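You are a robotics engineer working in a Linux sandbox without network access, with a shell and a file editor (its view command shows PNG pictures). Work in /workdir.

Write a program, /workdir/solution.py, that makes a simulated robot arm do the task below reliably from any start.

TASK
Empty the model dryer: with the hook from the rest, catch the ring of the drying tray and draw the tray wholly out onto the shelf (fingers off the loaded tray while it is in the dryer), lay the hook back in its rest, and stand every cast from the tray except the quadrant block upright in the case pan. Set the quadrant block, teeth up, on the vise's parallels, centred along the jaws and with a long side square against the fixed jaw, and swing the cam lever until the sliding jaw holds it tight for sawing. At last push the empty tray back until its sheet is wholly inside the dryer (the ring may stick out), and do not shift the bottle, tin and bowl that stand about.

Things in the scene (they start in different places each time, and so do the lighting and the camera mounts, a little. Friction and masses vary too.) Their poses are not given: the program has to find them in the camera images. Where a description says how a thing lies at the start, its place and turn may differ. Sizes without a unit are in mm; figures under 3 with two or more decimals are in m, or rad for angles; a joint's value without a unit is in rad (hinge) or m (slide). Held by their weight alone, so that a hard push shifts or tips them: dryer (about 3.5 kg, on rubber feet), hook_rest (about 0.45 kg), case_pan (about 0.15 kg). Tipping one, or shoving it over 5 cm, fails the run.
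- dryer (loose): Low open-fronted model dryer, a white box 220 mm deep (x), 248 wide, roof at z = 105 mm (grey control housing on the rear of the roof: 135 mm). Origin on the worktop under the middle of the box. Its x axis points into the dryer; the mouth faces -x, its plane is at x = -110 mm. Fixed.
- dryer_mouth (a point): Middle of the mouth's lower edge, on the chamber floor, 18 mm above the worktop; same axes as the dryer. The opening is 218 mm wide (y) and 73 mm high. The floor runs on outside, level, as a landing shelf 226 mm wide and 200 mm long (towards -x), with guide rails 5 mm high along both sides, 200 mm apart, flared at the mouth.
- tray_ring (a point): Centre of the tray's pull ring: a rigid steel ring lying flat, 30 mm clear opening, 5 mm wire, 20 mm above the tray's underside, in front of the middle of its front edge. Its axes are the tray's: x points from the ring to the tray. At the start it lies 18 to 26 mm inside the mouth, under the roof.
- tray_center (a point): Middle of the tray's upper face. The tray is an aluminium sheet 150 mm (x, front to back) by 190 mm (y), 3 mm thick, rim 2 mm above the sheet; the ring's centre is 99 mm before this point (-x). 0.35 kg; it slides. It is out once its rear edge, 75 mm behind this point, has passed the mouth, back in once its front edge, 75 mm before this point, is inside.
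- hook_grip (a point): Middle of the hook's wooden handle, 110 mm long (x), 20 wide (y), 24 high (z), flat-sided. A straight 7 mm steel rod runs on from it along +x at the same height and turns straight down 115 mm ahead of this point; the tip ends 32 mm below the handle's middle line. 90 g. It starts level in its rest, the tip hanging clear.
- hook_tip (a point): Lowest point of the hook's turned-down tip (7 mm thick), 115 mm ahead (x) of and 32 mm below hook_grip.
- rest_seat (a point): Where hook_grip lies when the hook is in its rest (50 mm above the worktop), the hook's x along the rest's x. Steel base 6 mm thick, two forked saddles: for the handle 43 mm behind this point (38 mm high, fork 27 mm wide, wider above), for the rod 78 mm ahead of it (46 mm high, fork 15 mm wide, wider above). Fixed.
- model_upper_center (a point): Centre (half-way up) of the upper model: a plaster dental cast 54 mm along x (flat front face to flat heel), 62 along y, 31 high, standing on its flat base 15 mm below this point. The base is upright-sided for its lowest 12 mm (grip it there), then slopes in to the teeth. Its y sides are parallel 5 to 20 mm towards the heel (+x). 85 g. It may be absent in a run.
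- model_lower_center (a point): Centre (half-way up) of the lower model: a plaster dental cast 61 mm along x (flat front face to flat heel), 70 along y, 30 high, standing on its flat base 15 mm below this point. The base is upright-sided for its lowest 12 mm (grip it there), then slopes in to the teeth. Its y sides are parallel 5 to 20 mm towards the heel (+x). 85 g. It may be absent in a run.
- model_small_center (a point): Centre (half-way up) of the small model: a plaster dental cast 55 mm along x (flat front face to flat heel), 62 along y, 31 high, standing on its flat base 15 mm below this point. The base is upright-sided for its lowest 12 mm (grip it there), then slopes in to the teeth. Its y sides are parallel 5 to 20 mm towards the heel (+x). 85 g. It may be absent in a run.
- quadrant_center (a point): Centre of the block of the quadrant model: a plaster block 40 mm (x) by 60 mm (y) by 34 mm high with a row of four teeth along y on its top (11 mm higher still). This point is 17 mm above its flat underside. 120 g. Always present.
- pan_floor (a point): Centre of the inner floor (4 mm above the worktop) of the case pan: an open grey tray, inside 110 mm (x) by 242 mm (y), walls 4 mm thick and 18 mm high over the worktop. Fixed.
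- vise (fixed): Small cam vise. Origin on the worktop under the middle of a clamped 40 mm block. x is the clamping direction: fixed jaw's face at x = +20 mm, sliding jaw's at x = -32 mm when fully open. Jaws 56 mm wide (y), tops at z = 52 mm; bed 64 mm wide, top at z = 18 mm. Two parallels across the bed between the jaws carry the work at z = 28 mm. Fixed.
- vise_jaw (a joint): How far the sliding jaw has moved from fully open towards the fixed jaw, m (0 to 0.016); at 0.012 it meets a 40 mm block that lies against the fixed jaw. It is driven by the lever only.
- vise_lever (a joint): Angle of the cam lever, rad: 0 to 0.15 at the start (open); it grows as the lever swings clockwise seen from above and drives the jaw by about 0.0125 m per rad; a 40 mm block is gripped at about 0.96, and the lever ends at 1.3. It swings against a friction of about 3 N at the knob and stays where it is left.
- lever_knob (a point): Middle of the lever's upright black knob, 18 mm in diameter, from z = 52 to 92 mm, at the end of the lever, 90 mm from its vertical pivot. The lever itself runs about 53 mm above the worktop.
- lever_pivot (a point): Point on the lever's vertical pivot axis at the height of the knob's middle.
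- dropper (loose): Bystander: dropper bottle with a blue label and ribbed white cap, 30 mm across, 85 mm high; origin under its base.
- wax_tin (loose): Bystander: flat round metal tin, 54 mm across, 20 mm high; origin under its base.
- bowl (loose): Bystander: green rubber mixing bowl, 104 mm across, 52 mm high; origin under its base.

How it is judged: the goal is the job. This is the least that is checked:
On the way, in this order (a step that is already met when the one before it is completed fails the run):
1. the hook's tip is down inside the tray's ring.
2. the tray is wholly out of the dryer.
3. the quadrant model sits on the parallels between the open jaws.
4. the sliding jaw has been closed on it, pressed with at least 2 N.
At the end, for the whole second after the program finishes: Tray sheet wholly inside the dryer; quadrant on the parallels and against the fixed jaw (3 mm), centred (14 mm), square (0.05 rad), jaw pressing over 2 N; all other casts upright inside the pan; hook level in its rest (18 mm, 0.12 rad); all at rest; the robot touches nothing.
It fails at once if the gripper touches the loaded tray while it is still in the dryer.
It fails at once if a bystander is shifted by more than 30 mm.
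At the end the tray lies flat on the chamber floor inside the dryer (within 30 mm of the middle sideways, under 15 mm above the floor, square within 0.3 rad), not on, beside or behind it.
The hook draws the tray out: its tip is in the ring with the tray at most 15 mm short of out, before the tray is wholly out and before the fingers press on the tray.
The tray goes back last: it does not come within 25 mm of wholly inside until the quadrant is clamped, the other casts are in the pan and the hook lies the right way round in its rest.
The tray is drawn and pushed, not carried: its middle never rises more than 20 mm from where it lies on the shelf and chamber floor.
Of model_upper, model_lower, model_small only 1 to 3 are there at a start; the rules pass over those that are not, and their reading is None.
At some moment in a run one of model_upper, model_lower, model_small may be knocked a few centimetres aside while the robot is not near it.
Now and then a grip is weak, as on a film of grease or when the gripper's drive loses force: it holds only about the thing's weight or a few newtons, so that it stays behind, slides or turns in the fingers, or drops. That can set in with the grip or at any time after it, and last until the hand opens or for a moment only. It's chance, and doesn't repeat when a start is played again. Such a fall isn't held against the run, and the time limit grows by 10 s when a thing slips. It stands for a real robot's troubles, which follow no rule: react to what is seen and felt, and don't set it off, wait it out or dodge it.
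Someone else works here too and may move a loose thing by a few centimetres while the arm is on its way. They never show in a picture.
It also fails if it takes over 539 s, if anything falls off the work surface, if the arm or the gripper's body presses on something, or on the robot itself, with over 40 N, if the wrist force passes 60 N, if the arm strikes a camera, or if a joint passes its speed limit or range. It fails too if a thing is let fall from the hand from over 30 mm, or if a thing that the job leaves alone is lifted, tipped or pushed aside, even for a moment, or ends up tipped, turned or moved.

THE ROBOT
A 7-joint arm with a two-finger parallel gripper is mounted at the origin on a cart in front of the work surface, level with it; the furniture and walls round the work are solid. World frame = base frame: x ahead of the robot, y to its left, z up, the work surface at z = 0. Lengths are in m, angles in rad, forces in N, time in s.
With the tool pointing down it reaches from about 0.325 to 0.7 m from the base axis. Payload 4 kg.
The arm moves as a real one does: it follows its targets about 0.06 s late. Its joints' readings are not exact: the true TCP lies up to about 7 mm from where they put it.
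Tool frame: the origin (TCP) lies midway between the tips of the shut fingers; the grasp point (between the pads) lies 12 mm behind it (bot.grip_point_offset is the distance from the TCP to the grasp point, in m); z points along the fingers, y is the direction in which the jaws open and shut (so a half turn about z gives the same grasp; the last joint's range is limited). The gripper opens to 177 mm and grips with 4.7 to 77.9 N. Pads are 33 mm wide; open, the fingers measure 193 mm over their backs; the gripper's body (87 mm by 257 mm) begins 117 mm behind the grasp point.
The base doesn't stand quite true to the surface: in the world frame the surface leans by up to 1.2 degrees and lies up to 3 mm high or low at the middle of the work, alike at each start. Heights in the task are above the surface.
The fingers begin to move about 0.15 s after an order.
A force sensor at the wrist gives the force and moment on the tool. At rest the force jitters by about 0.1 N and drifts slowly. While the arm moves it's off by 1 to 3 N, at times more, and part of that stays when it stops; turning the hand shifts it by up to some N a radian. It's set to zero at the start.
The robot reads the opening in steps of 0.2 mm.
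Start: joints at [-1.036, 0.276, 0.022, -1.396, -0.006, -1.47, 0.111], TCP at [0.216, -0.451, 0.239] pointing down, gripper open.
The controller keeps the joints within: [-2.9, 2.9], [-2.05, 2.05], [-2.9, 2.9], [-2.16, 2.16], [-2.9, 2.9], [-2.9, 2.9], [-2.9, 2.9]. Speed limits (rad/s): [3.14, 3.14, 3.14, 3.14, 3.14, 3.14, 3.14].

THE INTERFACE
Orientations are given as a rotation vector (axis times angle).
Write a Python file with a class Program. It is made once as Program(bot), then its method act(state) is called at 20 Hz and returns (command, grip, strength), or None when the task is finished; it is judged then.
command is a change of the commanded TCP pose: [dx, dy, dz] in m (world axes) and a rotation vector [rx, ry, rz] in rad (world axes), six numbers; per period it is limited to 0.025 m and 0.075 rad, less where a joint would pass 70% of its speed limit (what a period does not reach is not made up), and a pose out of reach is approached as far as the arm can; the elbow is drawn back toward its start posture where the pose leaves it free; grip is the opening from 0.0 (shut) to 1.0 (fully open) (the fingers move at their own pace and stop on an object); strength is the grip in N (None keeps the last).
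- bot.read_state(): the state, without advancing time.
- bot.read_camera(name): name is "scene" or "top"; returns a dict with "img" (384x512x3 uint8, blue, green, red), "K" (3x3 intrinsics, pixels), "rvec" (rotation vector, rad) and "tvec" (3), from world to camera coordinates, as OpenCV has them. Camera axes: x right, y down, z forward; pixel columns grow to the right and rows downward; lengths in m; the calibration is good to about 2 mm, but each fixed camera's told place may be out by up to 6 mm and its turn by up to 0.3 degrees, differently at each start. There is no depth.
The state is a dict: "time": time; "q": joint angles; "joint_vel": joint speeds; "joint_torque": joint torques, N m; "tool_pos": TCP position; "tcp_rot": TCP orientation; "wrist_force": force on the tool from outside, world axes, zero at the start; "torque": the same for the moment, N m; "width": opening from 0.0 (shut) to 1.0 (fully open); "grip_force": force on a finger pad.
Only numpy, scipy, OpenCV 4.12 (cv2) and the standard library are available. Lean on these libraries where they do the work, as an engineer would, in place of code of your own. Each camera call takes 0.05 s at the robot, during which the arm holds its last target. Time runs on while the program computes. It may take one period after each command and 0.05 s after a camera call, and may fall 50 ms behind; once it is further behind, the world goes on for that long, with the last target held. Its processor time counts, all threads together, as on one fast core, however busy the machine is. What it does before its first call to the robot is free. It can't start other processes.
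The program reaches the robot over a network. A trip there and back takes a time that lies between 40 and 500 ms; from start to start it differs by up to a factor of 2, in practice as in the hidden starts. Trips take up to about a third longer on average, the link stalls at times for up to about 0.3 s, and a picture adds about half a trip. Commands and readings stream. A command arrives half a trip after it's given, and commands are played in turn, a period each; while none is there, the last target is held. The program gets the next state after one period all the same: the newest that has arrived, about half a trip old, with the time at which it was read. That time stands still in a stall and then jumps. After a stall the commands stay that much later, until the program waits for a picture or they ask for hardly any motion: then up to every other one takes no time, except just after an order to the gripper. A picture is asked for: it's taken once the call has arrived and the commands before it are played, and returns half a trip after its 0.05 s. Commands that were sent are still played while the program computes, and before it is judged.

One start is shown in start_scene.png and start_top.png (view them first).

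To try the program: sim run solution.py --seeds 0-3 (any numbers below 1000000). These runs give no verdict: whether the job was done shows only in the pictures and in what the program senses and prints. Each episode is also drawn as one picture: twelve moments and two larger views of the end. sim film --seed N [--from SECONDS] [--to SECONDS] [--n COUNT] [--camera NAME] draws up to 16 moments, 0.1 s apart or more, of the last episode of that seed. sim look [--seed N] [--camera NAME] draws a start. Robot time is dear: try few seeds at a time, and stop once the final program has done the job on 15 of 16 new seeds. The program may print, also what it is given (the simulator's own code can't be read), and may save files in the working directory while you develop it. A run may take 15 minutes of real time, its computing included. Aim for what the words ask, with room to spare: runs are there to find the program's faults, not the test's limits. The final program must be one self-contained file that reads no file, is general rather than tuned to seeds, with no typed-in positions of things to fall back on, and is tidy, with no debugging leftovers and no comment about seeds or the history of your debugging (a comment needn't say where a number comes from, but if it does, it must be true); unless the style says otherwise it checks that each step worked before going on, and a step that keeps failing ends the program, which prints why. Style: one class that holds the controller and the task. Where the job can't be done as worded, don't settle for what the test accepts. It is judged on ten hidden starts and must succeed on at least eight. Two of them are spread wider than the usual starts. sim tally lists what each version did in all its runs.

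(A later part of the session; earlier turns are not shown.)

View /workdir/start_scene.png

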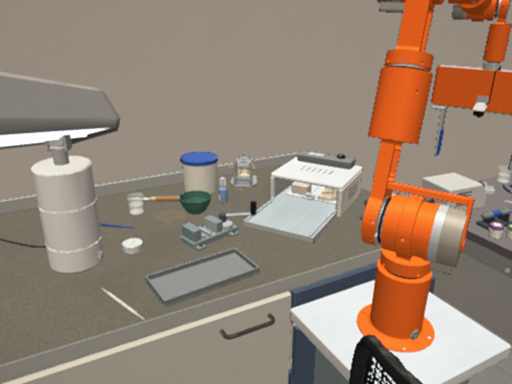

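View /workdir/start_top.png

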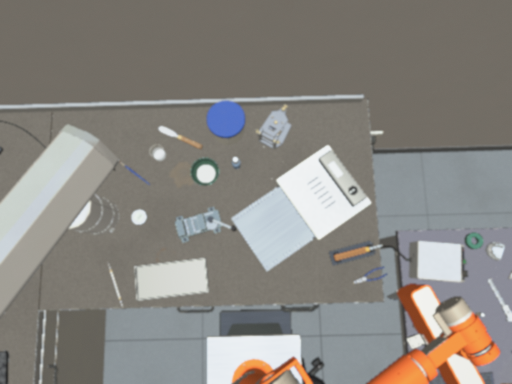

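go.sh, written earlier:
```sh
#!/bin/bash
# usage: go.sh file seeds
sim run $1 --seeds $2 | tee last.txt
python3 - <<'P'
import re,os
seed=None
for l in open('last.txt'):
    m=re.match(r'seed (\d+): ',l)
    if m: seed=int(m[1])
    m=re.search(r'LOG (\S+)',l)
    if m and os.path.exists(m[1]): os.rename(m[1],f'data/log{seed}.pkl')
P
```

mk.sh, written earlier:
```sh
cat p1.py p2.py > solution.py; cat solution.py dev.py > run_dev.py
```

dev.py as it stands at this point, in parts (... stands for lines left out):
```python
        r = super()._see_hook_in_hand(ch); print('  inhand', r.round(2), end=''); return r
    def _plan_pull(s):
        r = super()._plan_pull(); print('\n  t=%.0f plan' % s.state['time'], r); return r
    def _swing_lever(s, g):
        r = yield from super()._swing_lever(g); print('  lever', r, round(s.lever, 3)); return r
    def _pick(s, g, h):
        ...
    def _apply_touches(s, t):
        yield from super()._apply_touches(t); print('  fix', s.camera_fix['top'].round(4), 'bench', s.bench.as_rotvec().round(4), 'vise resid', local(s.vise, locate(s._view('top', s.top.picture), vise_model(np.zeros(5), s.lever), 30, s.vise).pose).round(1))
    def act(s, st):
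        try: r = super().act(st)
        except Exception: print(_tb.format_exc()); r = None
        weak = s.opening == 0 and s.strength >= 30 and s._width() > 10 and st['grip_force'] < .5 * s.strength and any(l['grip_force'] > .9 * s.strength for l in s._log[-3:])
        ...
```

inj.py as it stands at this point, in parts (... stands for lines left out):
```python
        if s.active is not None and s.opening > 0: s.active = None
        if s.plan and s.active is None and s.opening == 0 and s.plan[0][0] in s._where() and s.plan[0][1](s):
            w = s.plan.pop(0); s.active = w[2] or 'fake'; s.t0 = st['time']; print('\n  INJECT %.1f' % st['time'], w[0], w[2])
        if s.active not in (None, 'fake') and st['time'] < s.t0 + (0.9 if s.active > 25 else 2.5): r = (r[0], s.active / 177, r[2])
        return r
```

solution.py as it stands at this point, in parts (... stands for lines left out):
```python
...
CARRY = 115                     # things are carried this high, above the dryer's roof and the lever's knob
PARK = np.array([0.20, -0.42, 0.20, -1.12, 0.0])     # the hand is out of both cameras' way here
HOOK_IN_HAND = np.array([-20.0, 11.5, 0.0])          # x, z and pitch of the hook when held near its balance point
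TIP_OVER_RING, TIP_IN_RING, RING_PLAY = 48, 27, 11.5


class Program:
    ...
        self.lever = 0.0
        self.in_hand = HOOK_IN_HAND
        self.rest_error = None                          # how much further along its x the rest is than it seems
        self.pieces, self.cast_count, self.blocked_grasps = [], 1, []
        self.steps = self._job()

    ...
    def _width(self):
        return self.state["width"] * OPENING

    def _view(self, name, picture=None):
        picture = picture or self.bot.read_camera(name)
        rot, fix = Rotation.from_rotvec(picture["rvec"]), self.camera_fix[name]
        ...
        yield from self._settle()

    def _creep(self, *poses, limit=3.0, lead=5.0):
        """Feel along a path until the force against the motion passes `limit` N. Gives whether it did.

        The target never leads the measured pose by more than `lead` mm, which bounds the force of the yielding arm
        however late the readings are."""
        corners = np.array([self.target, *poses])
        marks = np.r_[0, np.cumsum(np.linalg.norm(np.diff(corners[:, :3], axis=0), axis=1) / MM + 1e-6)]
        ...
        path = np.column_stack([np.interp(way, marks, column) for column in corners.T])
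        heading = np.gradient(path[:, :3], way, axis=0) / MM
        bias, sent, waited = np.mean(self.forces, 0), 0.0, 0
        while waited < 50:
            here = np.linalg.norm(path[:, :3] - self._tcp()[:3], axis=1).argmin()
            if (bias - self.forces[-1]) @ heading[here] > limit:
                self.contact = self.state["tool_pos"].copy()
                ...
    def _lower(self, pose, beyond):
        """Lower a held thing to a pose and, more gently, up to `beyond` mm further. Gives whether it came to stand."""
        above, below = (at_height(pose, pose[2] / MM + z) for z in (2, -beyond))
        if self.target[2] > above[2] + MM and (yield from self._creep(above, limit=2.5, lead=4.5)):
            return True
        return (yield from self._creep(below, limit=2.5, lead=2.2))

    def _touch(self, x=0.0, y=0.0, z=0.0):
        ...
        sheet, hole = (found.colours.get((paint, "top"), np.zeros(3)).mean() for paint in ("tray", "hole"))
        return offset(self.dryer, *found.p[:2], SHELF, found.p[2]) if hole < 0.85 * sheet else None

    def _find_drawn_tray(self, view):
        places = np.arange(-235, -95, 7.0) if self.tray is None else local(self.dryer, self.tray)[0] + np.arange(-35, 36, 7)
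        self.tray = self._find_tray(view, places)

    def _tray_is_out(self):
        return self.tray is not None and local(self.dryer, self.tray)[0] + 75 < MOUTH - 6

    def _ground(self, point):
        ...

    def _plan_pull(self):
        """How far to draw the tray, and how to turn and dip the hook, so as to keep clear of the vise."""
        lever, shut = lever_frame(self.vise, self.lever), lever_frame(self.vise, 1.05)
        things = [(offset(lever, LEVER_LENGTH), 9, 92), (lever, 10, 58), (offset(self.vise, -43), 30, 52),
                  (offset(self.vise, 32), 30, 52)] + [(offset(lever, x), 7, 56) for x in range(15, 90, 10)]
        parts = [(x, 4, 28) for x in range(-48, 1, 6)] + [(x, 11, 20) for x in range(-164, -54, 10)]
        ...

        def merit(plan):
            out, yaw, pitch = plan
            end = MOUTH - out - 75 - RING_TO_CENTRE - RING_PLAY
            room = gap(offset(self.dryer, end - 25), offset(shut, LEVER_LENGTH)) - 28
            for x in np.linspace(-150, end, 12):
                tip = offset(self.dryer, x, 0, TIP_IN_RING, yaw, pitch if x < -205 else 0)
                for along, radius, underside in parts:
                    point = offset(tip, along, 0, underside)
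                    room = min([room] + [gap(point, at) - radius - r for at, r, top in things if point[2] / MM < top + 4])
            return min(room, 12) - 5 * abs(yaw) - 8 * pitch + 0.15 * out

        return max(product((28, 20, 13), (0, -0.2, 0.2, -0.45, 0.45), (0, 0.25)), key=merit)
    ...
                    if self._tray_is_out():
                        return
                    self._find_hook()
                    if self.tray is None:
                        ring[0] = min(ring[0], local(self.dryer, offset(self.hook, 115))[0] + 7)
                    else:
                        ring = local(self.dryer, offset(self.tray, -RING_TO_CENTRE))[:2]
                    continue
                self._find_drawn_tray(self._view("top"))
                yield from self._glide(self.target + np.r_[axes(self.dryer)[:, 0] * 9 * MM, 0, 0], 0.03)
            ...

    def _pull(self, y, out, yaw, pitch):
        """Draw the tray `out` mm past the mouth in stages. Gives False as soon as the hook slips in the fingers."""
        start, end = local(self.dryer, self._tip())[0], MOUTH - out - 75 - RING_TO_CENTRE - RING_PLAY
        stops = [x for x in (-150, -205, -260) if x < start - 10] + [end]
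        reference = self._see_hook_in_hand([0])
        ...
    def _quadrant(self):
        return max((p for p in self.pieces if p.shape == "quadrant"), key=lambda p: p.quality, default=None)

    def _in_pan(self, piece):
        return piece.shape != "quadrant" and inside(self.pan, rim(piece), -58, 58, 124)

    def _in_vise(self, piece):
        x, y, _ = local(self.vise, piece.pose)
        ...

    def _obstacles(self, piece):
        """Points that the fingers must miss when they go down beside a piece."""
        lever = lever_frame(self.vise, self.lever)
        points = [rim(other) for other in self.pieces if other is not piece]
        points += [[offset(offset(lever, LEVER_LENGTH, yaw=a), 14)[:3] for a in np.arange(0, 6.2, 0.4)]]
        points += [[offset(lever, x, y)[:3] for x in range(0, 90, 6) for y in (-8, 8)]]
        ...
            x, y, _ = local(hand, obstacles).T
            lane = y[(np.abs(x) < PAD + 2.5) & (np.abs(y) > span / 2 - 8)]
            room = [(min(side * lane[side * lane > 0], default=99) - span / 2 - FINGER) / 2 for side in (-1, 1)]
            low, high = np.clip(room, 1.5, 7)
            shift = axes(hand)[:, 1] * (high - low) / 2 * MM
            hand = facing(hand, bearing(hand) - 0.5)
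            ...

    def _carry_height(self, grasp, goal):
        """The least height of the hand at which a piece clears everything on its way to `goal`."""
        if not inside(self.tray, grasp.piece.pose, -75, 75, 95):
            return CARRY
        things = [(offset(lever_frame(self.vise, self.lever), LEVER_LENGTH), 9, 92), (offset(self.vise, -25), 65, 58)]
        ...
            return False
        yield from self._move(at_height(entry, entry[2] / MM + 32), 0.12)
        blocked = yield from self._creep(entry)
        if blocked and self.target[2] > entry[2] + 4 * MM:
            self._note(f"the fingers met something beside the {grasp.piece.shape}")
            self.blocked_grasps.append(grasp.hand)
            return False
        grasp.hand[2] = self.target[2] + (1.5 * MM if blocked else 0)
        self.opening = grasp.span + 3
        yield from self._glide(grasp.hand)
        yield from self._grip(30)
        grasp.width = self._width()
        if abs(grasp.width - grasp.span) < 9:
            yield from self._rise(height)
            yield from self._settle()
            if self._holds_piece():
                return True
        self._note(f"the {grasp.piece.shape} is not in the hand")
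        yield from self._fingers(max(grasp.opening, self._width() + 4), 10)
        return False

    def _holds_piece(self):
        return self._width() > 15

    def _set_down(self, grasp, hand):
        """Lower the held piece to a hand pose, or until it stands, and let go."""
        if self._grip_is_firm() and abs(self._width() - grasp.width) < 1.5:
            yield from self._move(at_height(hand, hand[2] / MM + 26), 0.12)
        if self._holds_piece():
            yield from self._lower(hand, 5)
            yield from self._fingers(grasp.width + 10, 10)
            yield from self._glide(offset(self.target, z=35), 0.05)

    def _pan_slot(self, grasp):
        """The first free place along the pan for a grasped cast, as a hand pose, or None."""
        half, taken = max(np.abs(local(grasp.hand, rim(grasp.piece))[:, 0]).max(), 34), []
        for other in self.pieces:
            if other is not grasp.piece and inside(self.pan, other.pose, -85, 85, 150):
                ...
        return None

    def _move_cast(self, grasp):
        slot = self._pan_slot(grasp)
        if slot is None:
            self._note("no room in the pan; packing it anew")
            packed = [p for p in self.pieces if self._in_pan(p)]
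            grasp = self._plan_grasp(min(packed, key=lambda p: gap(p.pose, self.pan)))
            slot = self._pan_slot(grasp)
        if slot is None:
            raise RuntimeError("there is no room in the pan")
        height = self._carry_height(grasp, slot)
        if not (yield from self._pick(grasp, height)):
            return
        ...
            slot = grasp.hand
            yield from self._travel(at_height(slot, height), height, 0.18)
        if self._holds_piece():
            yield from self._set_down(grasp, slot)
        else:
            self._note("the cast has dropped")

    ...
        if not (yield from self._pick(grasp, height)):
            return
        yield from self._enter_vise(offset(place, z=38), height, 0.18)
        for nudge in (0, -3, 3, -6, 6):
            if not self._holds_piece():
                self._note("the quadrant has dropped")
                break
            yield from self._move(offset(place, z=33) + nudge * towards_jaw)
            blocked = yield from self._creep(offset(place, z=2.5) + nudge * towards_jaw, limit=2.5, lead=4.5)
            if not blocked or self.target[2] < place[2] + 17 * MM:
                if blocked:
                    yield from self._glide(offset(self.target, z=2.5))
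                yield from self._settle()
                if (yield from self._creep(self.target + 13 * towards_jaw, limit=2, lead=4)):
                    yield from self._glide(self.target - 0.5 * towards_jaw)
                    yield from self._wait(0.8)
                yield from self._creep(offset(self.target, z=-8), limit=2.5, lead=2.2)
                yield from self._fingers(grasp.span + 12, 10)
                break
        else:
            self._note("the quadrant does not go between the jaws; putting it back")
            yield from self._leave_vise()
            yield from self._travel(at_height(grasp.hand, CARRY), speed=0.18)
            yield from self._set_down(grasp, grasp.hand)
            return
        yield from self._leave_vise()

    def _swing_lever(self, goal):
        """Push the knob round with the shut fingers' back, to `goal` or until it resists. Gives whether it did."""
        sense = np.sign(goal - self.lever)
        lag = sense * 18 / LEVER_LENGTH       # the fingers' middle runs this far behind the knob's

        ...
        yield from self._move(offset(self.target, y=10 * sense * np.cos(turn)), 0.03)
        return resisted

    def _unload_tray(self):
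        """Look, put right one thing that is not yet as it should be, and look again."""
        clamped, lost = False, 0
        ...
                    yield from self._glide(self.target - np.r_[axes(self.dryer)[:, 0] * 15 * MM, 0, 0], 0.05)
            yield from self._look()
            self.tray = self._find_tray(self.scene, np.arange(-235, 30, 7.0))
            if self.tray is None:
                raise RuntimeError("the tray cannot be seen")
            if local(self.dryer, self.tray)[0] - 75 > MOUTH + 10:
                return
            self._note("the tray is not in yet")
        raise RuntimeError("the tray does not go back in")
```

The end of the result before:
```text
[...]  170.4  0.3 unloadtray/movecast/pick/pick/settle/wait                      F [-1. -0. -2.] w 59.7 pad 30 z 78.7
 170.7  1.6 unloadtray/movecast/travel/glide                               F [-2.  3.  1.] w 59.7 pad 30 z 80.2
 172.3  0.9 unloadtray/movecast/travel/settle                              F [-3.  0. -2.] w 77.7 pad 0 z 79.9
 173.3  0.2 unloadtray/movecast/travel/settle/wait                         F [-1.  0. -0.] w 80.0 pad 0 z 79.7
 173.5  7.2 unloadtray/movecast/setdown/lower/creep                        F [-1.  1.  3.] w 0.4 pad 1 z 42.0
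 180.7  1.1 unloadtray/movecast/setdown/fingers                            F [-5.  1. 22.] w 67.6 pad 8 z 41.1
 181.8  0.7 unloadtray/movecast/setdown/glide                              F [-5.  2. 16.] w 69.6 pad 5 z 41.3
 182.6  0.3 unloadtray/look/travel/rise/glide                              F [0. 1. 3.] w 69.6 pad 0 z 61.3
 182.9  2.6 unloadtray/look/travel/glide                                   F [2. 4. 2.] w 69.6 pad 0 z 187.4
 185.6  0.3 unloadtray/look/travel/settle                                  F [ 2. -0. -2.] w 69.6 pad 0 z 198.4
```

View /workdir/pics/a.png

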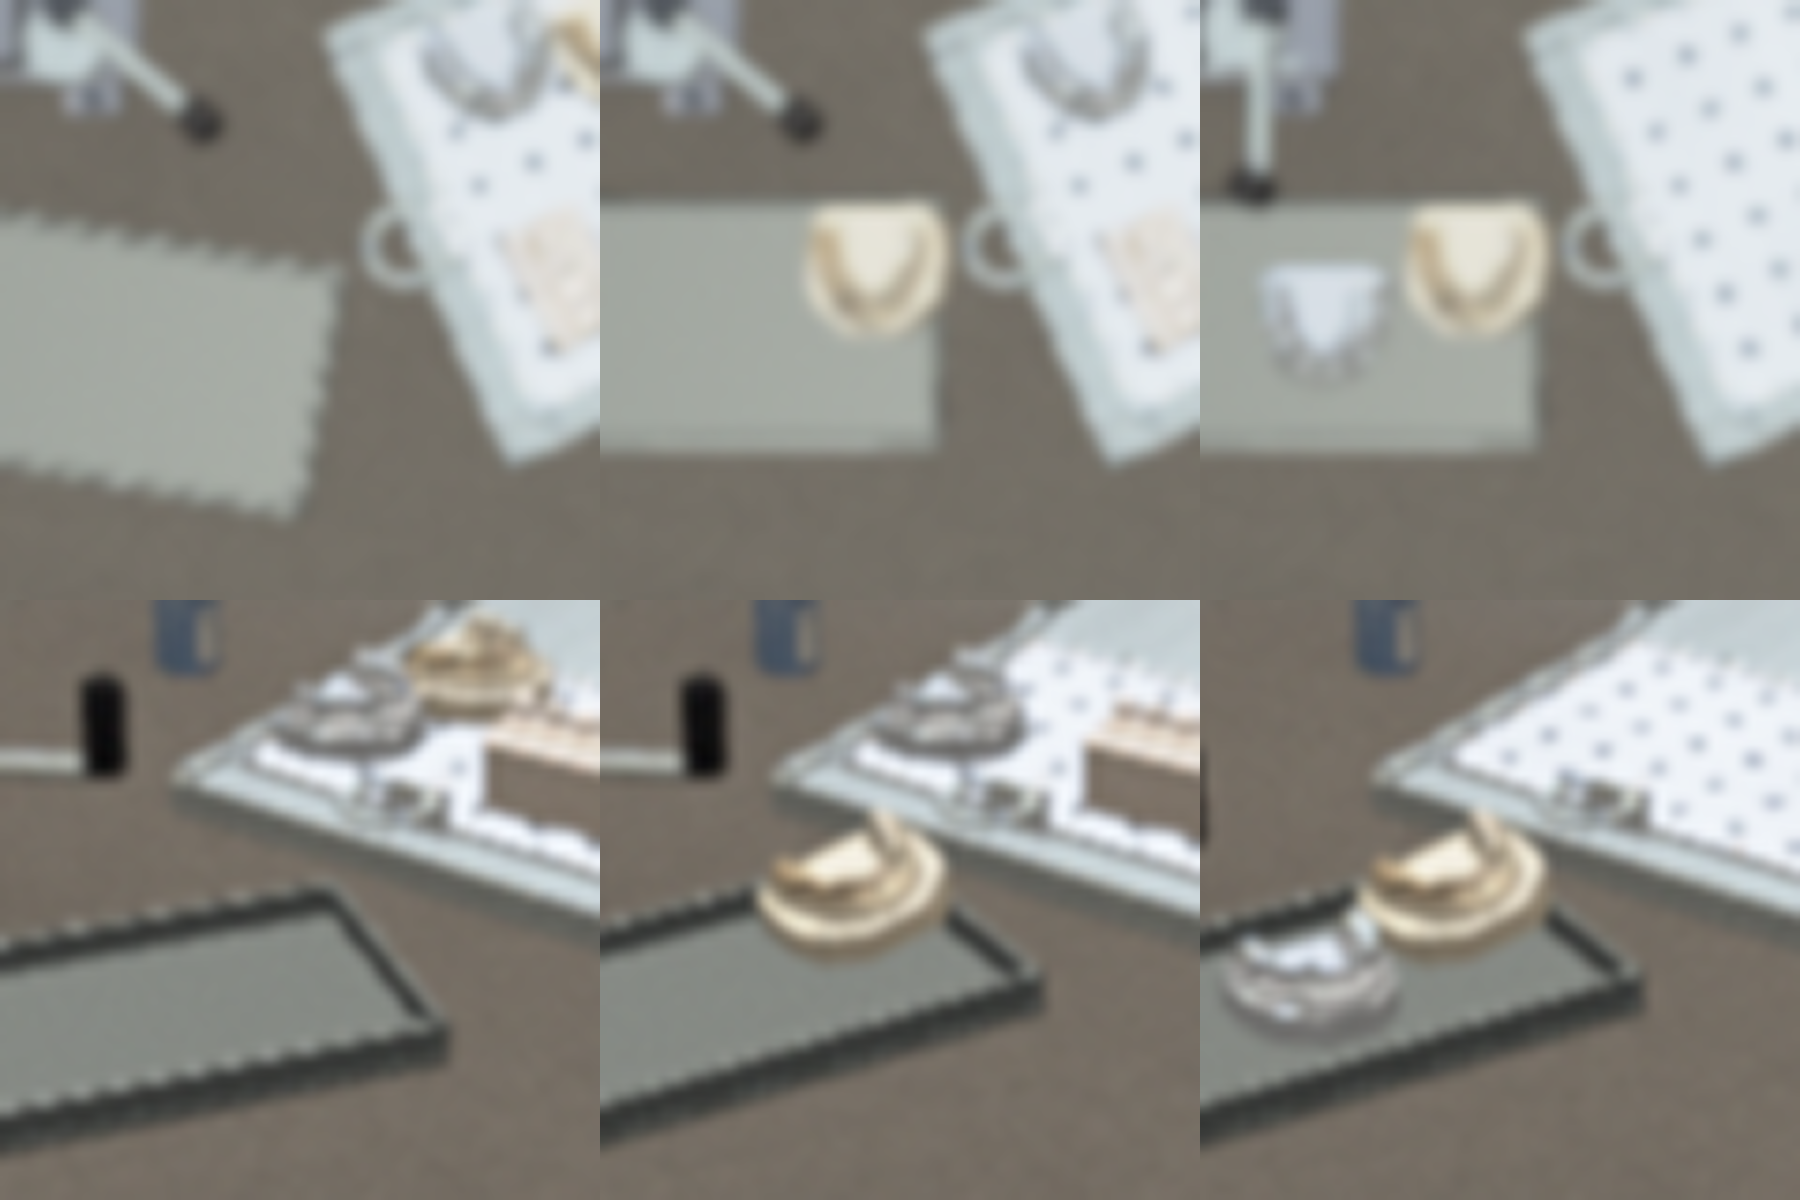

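```bash
cd /workdir; python3 - <<'E'
s=open('p2.py').read()
def rep(a,b):
    global s
    assert s.count(a)==1,(s.count(a),a)
    s=s.replace(a,b)
def between(a,b,new):
    global s
    i=s.index(a);j=s.index(b,i) if b else len(s);s=s[:i]+new+s[j:]
# creep stops when the load is lost
rep('''Gives whether it did.

        The target never''','''Gives whether it did.

        Losing a held thing ends the motion. The target never''')
rep(''' leads the measured pose by more than `lead` mm, which bounds the force of the yielding arm
        however late the readings are."""''',''' leads the measured pose by more than `lead` mm, which
        bounds the force of the yielding arm however late the readings are."""''')
rep('''        while waited < 50:
''','''        laden = self._is_laden()
        while waited < 50 and self._is_laden() == laden:
''')
rep('''    def _view(self''','''    def _is_laden(self):
        return self.opening == 0 and self.strength > 20 and self._width() > 15

    def _view(self''')
between('    def _holds_piece','    def _set_down','')
s=s.replace("self._holds_piece()","self._is_laden()")
rep('''        if self.target[2] > above[2] + MM and (yield from self._creep(above, limit=2.5, lead=4.5)):
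            return True
        return (yield from self._creep(below, limit=2.5, lead=2.2))''','''        if self.target[2] > above[2] + MM and (yield from self._creep(above, limit=2.5, lead=4.5)):
            return True
        return self._is_laden() and (yield from self._creep(below, limit=2.5, lead=2.2))''')
rep('''            yield from self._lower(hand, 5)
            yield from self._fingers(grasp.width + 10, 10)
            yield from self._glide(offset(self.target, z=35), 0.05)
''','''            yield from self._lower(hand, 5)
        if self._is_laden():
            yield from self._fingers(grasp.width + 10, 10)
            yield from self._glide(offset(self.target, z=35), 0.05)
        else:
            self._note(f"the {grasp.piece.shape} has dropped")
''')
rep('''        if self._is_laden():
            yield from self._set_down(grasp, slot)
        else:
            self._note("the cast has dropped")
''','''        yield from self._set_down(grasp, slot)
''')
between('        for nudge in (0, -3','    def _swing_lever','''        for nudge in (0, -3, 3, -6, 6):
            if self._is_laden():
                yield from self._move(offset(place, z=33) + nudge * towards_jaw)
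                blocked = yield from self._creep(offset(place, z=2.5) + nudge * towards_jaw, limit=2.5, lead=4.5)
            if not self._is_laden():
                self._note("the quadrant has slipped from the fingers")
                break
            if not blocked or self.target[2] < place[2] + 17 * MM:
                yield from self._move(offset(self.target, z=2.5 * blocked))
                if (yield from self._creep(self.target + 13 * towards_jaw, limit=2, lead=4)):
                    yield from self._glide(self.target - 0.5 * towards_jaw)
                    yield from self._wait(0.8)
                if self._is_laden():
                    yield from self._creep(offset(self.target, z=-8), limit=2.5, lead=2.2)
                if self._is_laden():
                    yield from self._fingers(grasp.span + 12, 10)
                break
        else:
            self._note("the quadrant does not go between the jaws; putting it back")
            yield from self._leave_vise()
            yield from self._travel(at_height(grasp.hand, CARRY), speed=0.18)
            yield from self._set_down(grasp, grasp.hand)
            return
        yield from self._leave_vise()

''')
# tray
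between('    def _find_drawn_tray','    def _tray_is_out','''    def _find_drawn_tray(self, view):
        """The top camera sees enough of the tray once about half of it is out."""
        tray = self._find_tray(view, np.arange(-255, -75, 7.0))
        self.tray = tray if tray is not None and local(self.dryer, tray)[0] < -85 else None

''')
rep('''                    if self.tray is None:
                        ring[0] = min(ring[0], local(self.dryer, offset(self.hook, 115))[0] + 7)
                    else:
                        ring = local(self.dryer, offset(self.tray, -RING_TO_CENTRE))[:2]
''','''                    tip = local(self.dryer, offset(self.hook, 115))
                    if self.tray is not None:
                        ring = local(self.dryer, offset(self.tray, -RING_TO_CENTRE))[:2]
                    elif abs(tip[1] - ring[1]) < 20:
                        ring[0] = min(ring[0], tip[0] + 7)
''')
rep('''        lever, shut = lever_frame(self.vise, self.lever), lever_frame(self.vise, 1.05)
''','''        lever = lever_frame(self.vise, self.lever)
''')
rep('''            end = MOUTH - out - 75 - RING_TO_CENTRE - RING_PLAY
            room = gap(offset(self.dryer, end - 25), offset(shut, LEVER_LENGTH)) - 28
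            for x in np.linspace(-150, end, 12):''','''            room = 12
            for x in np.linspace(-150, TIP_WHEN_OUT - out, 12):''')
rep("return min(room, 12) - 5","return room - 5")
rep("MOUTH - out - 75 - RING_TO_CENTRE - RING_PLAY\n        stops","TIP_WHEN_OUT - out\n        stops")
rep("TIP_OVER_RING, TIP_IN_RING, RING_PLAY = 48, 27, 11.5\n","TIP_OVER_RING, TIP_IN_RING = 48, 27                  # heights of the hook's tip\nTIP_WHEN_OUT = MOUTH - 75 - RING_TO_CENTRE - 11.5    # its x in the dryer's frame as the tray's rear edge leaves the mouth\n")
# pan
rep('''        return piece.shape != "quadrant" and inside(self.pan, rim(piece), -58, 58, 124)
''','''        """Whether a cast stands in the pan. One close to a wall may be leaning on it."""
        core, margin = rim(SimpleNamespace(shape="narrow cast", pose=piece.pose)), 4.5 if self.wall_tries < 3 else 0
        return piece.shape != "quadrant" and inside(self.pan, core, margin - 55, 55 - margin, 121 - margin)
''')
rep("self.pieces, self.cast_count, self.blocked_grasps = [], 1, []","self.pieces, self.cast_count = [], 1\n        self.blocked_grasps, self.wall_tries = [], 0")
rep("low, high = np.clip(room, 1.5, 7)","low, high = np.where(np.less(room, -1), 5, np.clip(room, 1.5, 7))")
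rep('''        if blocked and self.target[2] > entry[2] + 4 * MM:''','''        if blocked and self.target[2] > entry[2] + (4 if self._on_tray(grasp.piece) else 17) * MM:''')
rep('''        grasp.hand[2] = self.target[2] + (1.5 * MM if blocked else 0)
        self.opening = grasp.span + 3
        yield from self._glide(grasp.hand)
''','''        if blocked:
            grasp.hand[2] = self.target[2] + 1.5 * MM
            yield from self._glide(offset(self.target, z=5))
            yield from self._move(np.r_[entry[:2], grasp.hand[2:]])
        self.opening = grasp.span + 3
        yield from self._glide(grasp.hand)
''')
rep("        if not inside(self.tray, grasp.piece.pose, -75, 75, 95):","        if not self._on_tray(grasp.piece):")
rep("    def _in_pan(self","    def _on_tray(self, piece):\n        return inside(self.tray, piece.pose, -75, 75, 95)\n\n    def _in_pan(self")
between('        slot = self._pan_slot(grasp)\n        if slot is None:','        height = self._carry_height(grasp, slot)','''        self.wall_tries += inside(self.pan, grasp.piece.pose, -55, 55, 121)
        slot = self._pan_slot(grasp)
        if slot is None:
            self._note("no room in the pan; packing it anew")
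            for piece in sorted(filter(self._in_pan, self.pieces), key=lambda p: p.pose[1]):
                grasp = self._plan_grasp(piece)
                slot = self._pan_slot(grasp)
                if slot is not None and gap(slot, grasp.hand) > 7:
                    break
            else:
                raise RuntimeError("there is no room in the pan")
''')
between('    def _unload_tray',None,'''    def _next_grasp(self, pieces):
        """Strays come first and the quadrant last, unless another piece has far more room round it."""
        return max(map(self._plan_grasp, pieces),
                   key=lambda g: g.merit + 20 * (not self._on_tray(g.piece)) - 2 * (g.piece.shape == "quadrant"))

    def _unload_tray(self):
        """Look, put right one thing that is not yet as it should be, and look again."""
        clamped, reseat, bad_looks, bad_clamps = False, False, 0, 0
        for _ in range(14):
            self._find_pieces()
            quadrant, casts = self._quadrant(), [p for p in self.pieces if p.shape != "quadrant"]
            self.cast_count = max(self.cast_count, len(casts))
            if quadrant is None or len(casts) < self.cast_count:
                bad_looks += 1
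                if bad_looks > 2:
                    raise RuntimeError("a plaster piece is missing or no longer upright")
                yield from self._look()
                continue
            todo = [p for p in casts if not self._in_pan(p)] + [quadrant] * (reseat or not self._in_vise(quadrant))
            if self.lever > 0.3 and not (clamped and self._in_vise(quadrant)):
                bad_clamps += 1
                if bad_clamps > 2:
                    raise RuntimeError("the vise does not clamp the quadrant, which may be lying on its side")
                self._note("the quadrant is not clamped; opening the vise to set it afresh")
                yield from self._swing_lever(0.05)
                clamped, reseat = False, True
            elif todo:
                grasp = self._next_grasp(todo)
                reseat = reseat and grasp.piece is not quadrant
                yield from (self._move_quadrant if grasp.piece is quadrant else self._move_cast)(grasp)
            elif not clamped:
                clamped = (yield from self._swing_lever(1.25)) and self.lever > 0.88
            elif self._find_hook():
                return
            else:
                yield from self._return_hook()
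            yield from self._look()
        raise RuntimeError("the pieces do not get to their places")

    # ------------------------------------------------------------ the empty tray

    def _push_tray_in(self):
        blocked = False
        for _ in range(5):
            x, y, _ = local(self.dryer, offset(self.tray, -RING_TO_CENTRE))
            start, end = (facing(offset(self.dryer, along - 28.5, across, SHELF + 9, np.pi / 2), bearing(self.dryer) + 0.7)
                          for along, across in ((x - 7, y), (MOUTH + 2, y / 2)))
            knob = offset(lever_frame(self.vise, self.lever), LEVER_LENGTH)
            crowded = gap(knob, start) < 34 or any(inside(start, point, -20, 20, 12) for p in self.pieces for point in rim(p))
            if (blocked or crowded) and x < MOUTH - 100:
                yield from self._pinch_ring_and_push(x, y)
                blocked = False
            else:
                blocked = not (yield from self._push_ring(start, end))
            yield from self._look()
            self._find_drawn_tray(self.top)
            if self.tray is None:
                self.tray = self._find_tray(self.scene, np.arange(-130, 30, 7.0))
            if self.tray is None:
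                raise RuntimeError("the tray cannot be seen")
            if local(self.dryer, self.tray)[0] - 75 > MOUTH + 10:
                return
        raise RuntimeError("the tray does not go back in")

    def _push_ring(self, start, end):
        """Push the ring with the shut fingers' back. Gives whether they got down in front of it."""
        self.opening, self.strength = 0, 10.0
        yield from self._travel(at_height(start, CARRY))
        if not self._unmoved(placed(TRAY, self.tray)):
            return False
        yield from self._move(at_height(start, 52))
        if (yield from self._creep(start)):
            return False
        yield from self._settle()
        yield from self._creep(end, limit=10, lead=14)
        yield from self._glide(self.target - np.r_[axes(self.dryer)[:, 0] * 15 * MM, 0, 0], 0.05)
        return True

    def _pinch_ring_and_push(self, x, y):
        """Start the tray on its way by the ring's sides, where there is no room in front of the ring."""
        self.opening, self.strength = 54, 10.0
        yield from self._travel(offset(self.dryer, x - 5, y, 52))
        if not (yield from self._creep(at_height(self.target, SHELF + 13))):
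            yield from self._fingers(0, 10)
            yield from self._creep(offset(self.target, 60), limit=8, lead=10)
            yield from self._fingers(54, 10)
''')
open('p2.py','w').write(s)
s=open('inj.py').read()
a=s.index('PLANS');b=s.index('class Program')
s=s[:a]+'''PLANS = {'63044970': [('_move_cast/_travel/_glide', lambda s: s._tcp()[1] > 0.07, 80)],
         '64344375': [('_pull', lambda s: local(s.dryer, s._tip())[0] < -270, 21.5), ('_move_quadrant/_enter_vise', lambda s: True, 80)],
         '62613764': [('_pull', lambda s: local(s.dryer, s._tip())[0] < -170, None), ('_return_hook/_travel/_glide', lambda s: s._tcp()[1] < -0.15, 30)]}
'''+s[b:]
s=s.replace("(0.9 if s.active > 25 else 2.5)","(0.35 if s.active > 25 else 2.5)").replace("    def act(","""    def _push_ring(s, a, b):
        if s._name[9:17] == '63044970' and not hasattr(s, 'once'):
            s.once = 1; return False
        return (yield from super()._push_ring(a, b))
    def act(""").replace("r = (r[0], s.active / 177, r[2])","r = (r[0], (s.active if s.active < 40 else 65) / 177, r[2])")
open('inj.py','w').write(s)
s=open('dev.py').read()
s=s.replace("        try: r = super().act(st)","        try: r = super().act(st) if st['time'] < 525 else None")
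open('dev.py','w').write(s)
E
sh mk.sh; cat run_dev.py inj.py > run_inj.py; python3 -m py_compile run_inj.py; time ./go.sh run_inj.py 10,11,13 | grep -v '^ *$' | sed 's/  inhand \[[^]]*\]//g'
```

```text
seed 10: ran (445.77 s, 32.39 s of it while the program computed)
  peaks (forces smoothed over 0.04 s; joint_speed as a share of its limit): {'wrist_N': 25.35, 'joint_speed': 0.39}; upsets: ['model_lower knocked at 17.9 s']
  printed:
      fix [ 0.0038 -0.0014  0.      0.0069  0.    ] bench [ 0.0184 -0.0036  0.    ] vise resid [-0.2 -0.5  0. ]
      hook True [ 0.9 -0.  50. ] 0.0
    
      t=70 plan (28, 0.2, 0)
      hook True [-1.8  0.1 50. ] 0.0
      t=114 tray [-212.5   -0. ] | wide@z21[36. 63.] q0.74 narr@z21[-38.  49.] q0.83 quad@z21[ 37. -45.] q0.77 narr@z21[-40. -43.] q0.77
    128 s: the grip is weak; gripping afresh
      pick h105 wide cast merit 5.0 span 61.0 width 59.7 True
      INJECT 133.0 _move_cast/_travel/_glide 80
      WEAK at 133.6 _unload_tray/_move_cast/_travel/_settle/_wait 0.0
    134 s: something has moved at the pan; putting the cast back
    137 s: the wide cast has dropped
      t=140 tray [-212.5    1.3] | narr@z21[-38.  48.] q0.82 quad@z21[ 37. -45.] q0.78 narr@z21[-40. -44.] q0.77 wide@z4[-188.   -4.] q0.70
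      pick h115 wide cast merit -3.3 span 61.0 width 58.7 True
    158 s: something has moved at the pan; putting the cast back
      t=172 tray [-212.5    1.3] | narr@z21[-37.  48.] q0.83 quad@z21[ 37. -45.] q0.77 narr@z21[-40. -44.] q0.77 wide@z4[-189.   -2.] q0.69
      pick h115 wide cast merit -3.9 span 61.0 width 59.1 True
    190 s: something has moved at the pan; putting the cast back
    205 s: the case pan has moved by 4 mm
      t=205 tray [-212.5    1.3] | narr@z21[-37.  49.] q0.82 quad@z21[ 37. -45.] q0.78 narr@z21[-40. -44.] q0.77 wide@z4[-188.    1.] q0.71
      pick h115 wide cast merit -3.2 span 61.0 width 64.4 True
    224 s: something has moved at the pan; putting the cast back
      t=238 tray [-212.5    1.3] | narr@z21[-37.  49.] q0.82 quad@z21[ 37. -45.] q0.78 narr@z21[-40. -44.] q0.78 wide@z4[-189.    1.] q0.69
      pick h115 wide cast merit -3.1 span 61.0 width 64.6 True
    256 s: something has moved at the pan; putting the cast back
    270 s: the case pan has moved by 6 mm
      t=270 tray [-212.5    1.3] | narr@z21[-37.  48.] q0.83 quad@z21[ 37. -45.] q0.78 narr@z21[-40. -44.] q0.78 wide@pan[-25.  88.] q0.68
      pick h105 narrow cast merit 5.0 span 54.5 width 53.8 True
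      t=301 tray [-212.5    1.3] | quad@z21[ 37. -45.] q0.78 narr@z21[-40. -44.] q0.77 wide@pan[-25.  88.] q0.68 narr@pan[-2. 13.] q0.77
      pick h105 narrow cast merit 5.0 span 54.5 width 52.9 True
      t=333 tray [-212.5    1.4] | quad@z21[ 37. -45.] q0.78 wide@pan[-25.  89.] q0.67 narr@pan[-2. 13.] q0.77 narr@pan[ -2. -56.] q0.80
      pick h114 quadrant merit 5.0 span 60.0 width 59.8 True
      t=370 tray [-212.5    1.4] | wide@pan[-25.  88.] q0.69 narr@pan[-2. 13.] q0.77 narr@pan[ -1. -56.] q0.82 quad@vise[-1. -2.] q0.77
      lever True 1.083
      t=396 tray [-212.5    1.5] | wide@pan[-26.  88.] q0.59 narr@pan[-2. 13.] q0.76 narr@pan[ -2. -56.] q0.82 quad@vise[ 0. -2.] q0.72
      hook True [-1.6  0.1 50. ] 0.0
      tray end (array([-10.7,   0.9]), np.float64(0.008))
    Done after 441 s.
    LOG data/run_63044970.pkl
seed 11: ran (115.78 s, 7.07 s of it while the program computed)
  peaks (forces smoothed over 0.04 s; joint_speed as a share of its limit): {'wrist_N': 22.25, 'joint_speed': 0.34}; upsets: ['model_lower knocked at 32.2 s']
  printed:
      fix [0.0114 0.0023 0.     0.0052 0.    ] bench [ 0.0171 -0.0042  0.    ] vise resid [-0.8  0.1  0. ]
      hook True [-1.   0.5 50. ] -0.0
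    
      t=67 plan (28, 0, 0)
    
      INJECT 88.8 _pull 21.5
      WEAK at 89.3 _draw_tray/_pull/_creep 0.0
    91 s: the hook slips; laying it down to grip it afresh
      hook False [-215.1  138.2   24.3] 0.16
      hook False [-215.1  138.2   24.3] 0.16
    Stopped after 114 s: the hook lies on its side, and this hand cannot turn it over.
    LOG data/run_64344375.pkl
seed 13: ran (395.79 s, 25.2 s of it while the program computed)
  peaks (forces smoothed over 0.04 s; joint_speed as a share of its limit): {'wrist_N': 33.21, 'joint_speed': 0.36}; upsets: ['case_pan was moved 32 mm at 38.5 s', 'model_upper knocked at 53.3 s']
  printed:
      fix [-0.0058 -0.0021  0.      0.0067  0.    ] bench [ 0.0181 -0.0038  0.    ] vise resid [ 0.4 -0.9  0. ]
      hook True [ 0.3  0.1 50. ] -0.0
    
      t=75 plan (28, 0, 0)
    
      INJECT 94.0 _pull None
    96 s: the hook slips; laying it down to grip it afresh
      hook False [-277.7  145.2   24.3] 0.23
      hook False [-277.7  145.2   24.3] 0.23
      WEAK at 117.5 _draw_tray/_fetch_hook/_grasp_hook/_lift_hook/_travel/_rise/_glide 18.6
    
      t=121 plan (28, 0, 0)
    132 s: the hook slips; laying it down to grip it afresh
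      hook False [-279.4  152.2   24.3] 0.17
      hook False [-279.4  152.2   24.3] 0.17
    160 s: the hook has shifted in the fingers
      t=160 plan (28, 0, 0)
    
      INJECT 188.6 _return_hook/_travel/_glide 30
      WEAK at 189.3 _return_hook/_travel/_glide 0.0
      hook True [-1.9  1.1 50. ] 0.02
      t=195 tray [-214.9    0.3] | narr@z21[-41. -44.] q0.63 wide@z21[-35.  49.] q0.84 narr@z21[ 20. -26.] q0.79 quad@z21[37. 44.] q0.65
      pick h65 narrow cast merit 5.0 span 54.5 width 53.8 True
      t=226 tray [-215.     0.3] | wide@z21[-35.  49.] q0.83 narr@z21[ 20. -26.] q0.81 quad@z21[37. 44.] q0.65 narr@pan[  1. -81.] q0.75
      pick h79 wide cast merit 5.0 span 61.0 width 60.0 True
      t=260 tray [-215.3    0.3] | narr@z21[ 20. -26.] q0.81 quad@z21[37. 44.] q0.65 narr@pan[  1. -81.] q0.73 wide@pan[ 1. -8.] q0.75
      pick h79 narrow cast merit 3.5 span 62.0 width 59.1 True
      t=295 tray [-215.2    0.2] | quad@z21[37. 44.] q0.64 narr@pan[  1. -81.] q0.73 wide@pan[ 1. -9.] q0.73 narr@pan[ 1. 61.] q0.78
      pick h114 quadrant merit 5.0 span 60.0 width 60.0 True
      t=334 tray [-215.1    0.3] | narr@pan[  1. -81.] q0.73 wide@pan[ 1. -9.] q0.73 narr@pan[ 1. 61.] q0.78 quad@vise[-1. -1.] q0.82
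      lever True 1.109
      t=362 tray [-215.1    0.3] | narr@pan[  1. -81.] q0.74 wide@pan[ 1. -9.] q0.73 narr@pan[ 1. 61.] q0.77 quad@vise[ 1. -1.] q0.76
      hook True [-2.   1.1 50. ] 0.02
      tray end (array([-7. ,  0.6]), np.float64(0.007))
    Done after 391 s.
    LOG data/run_62613764.pkl
seed 10 drawn, picture: /workdir/pics/film_39_10.png
seed 11 drawn, picture: /workdir/pics/film_39_11.png
seed 13 drawn, picture: /workdir/pics/film_39_13.png
3 run

real	14m48.242s
user	0m0.090s
sys	0m0.046s
```

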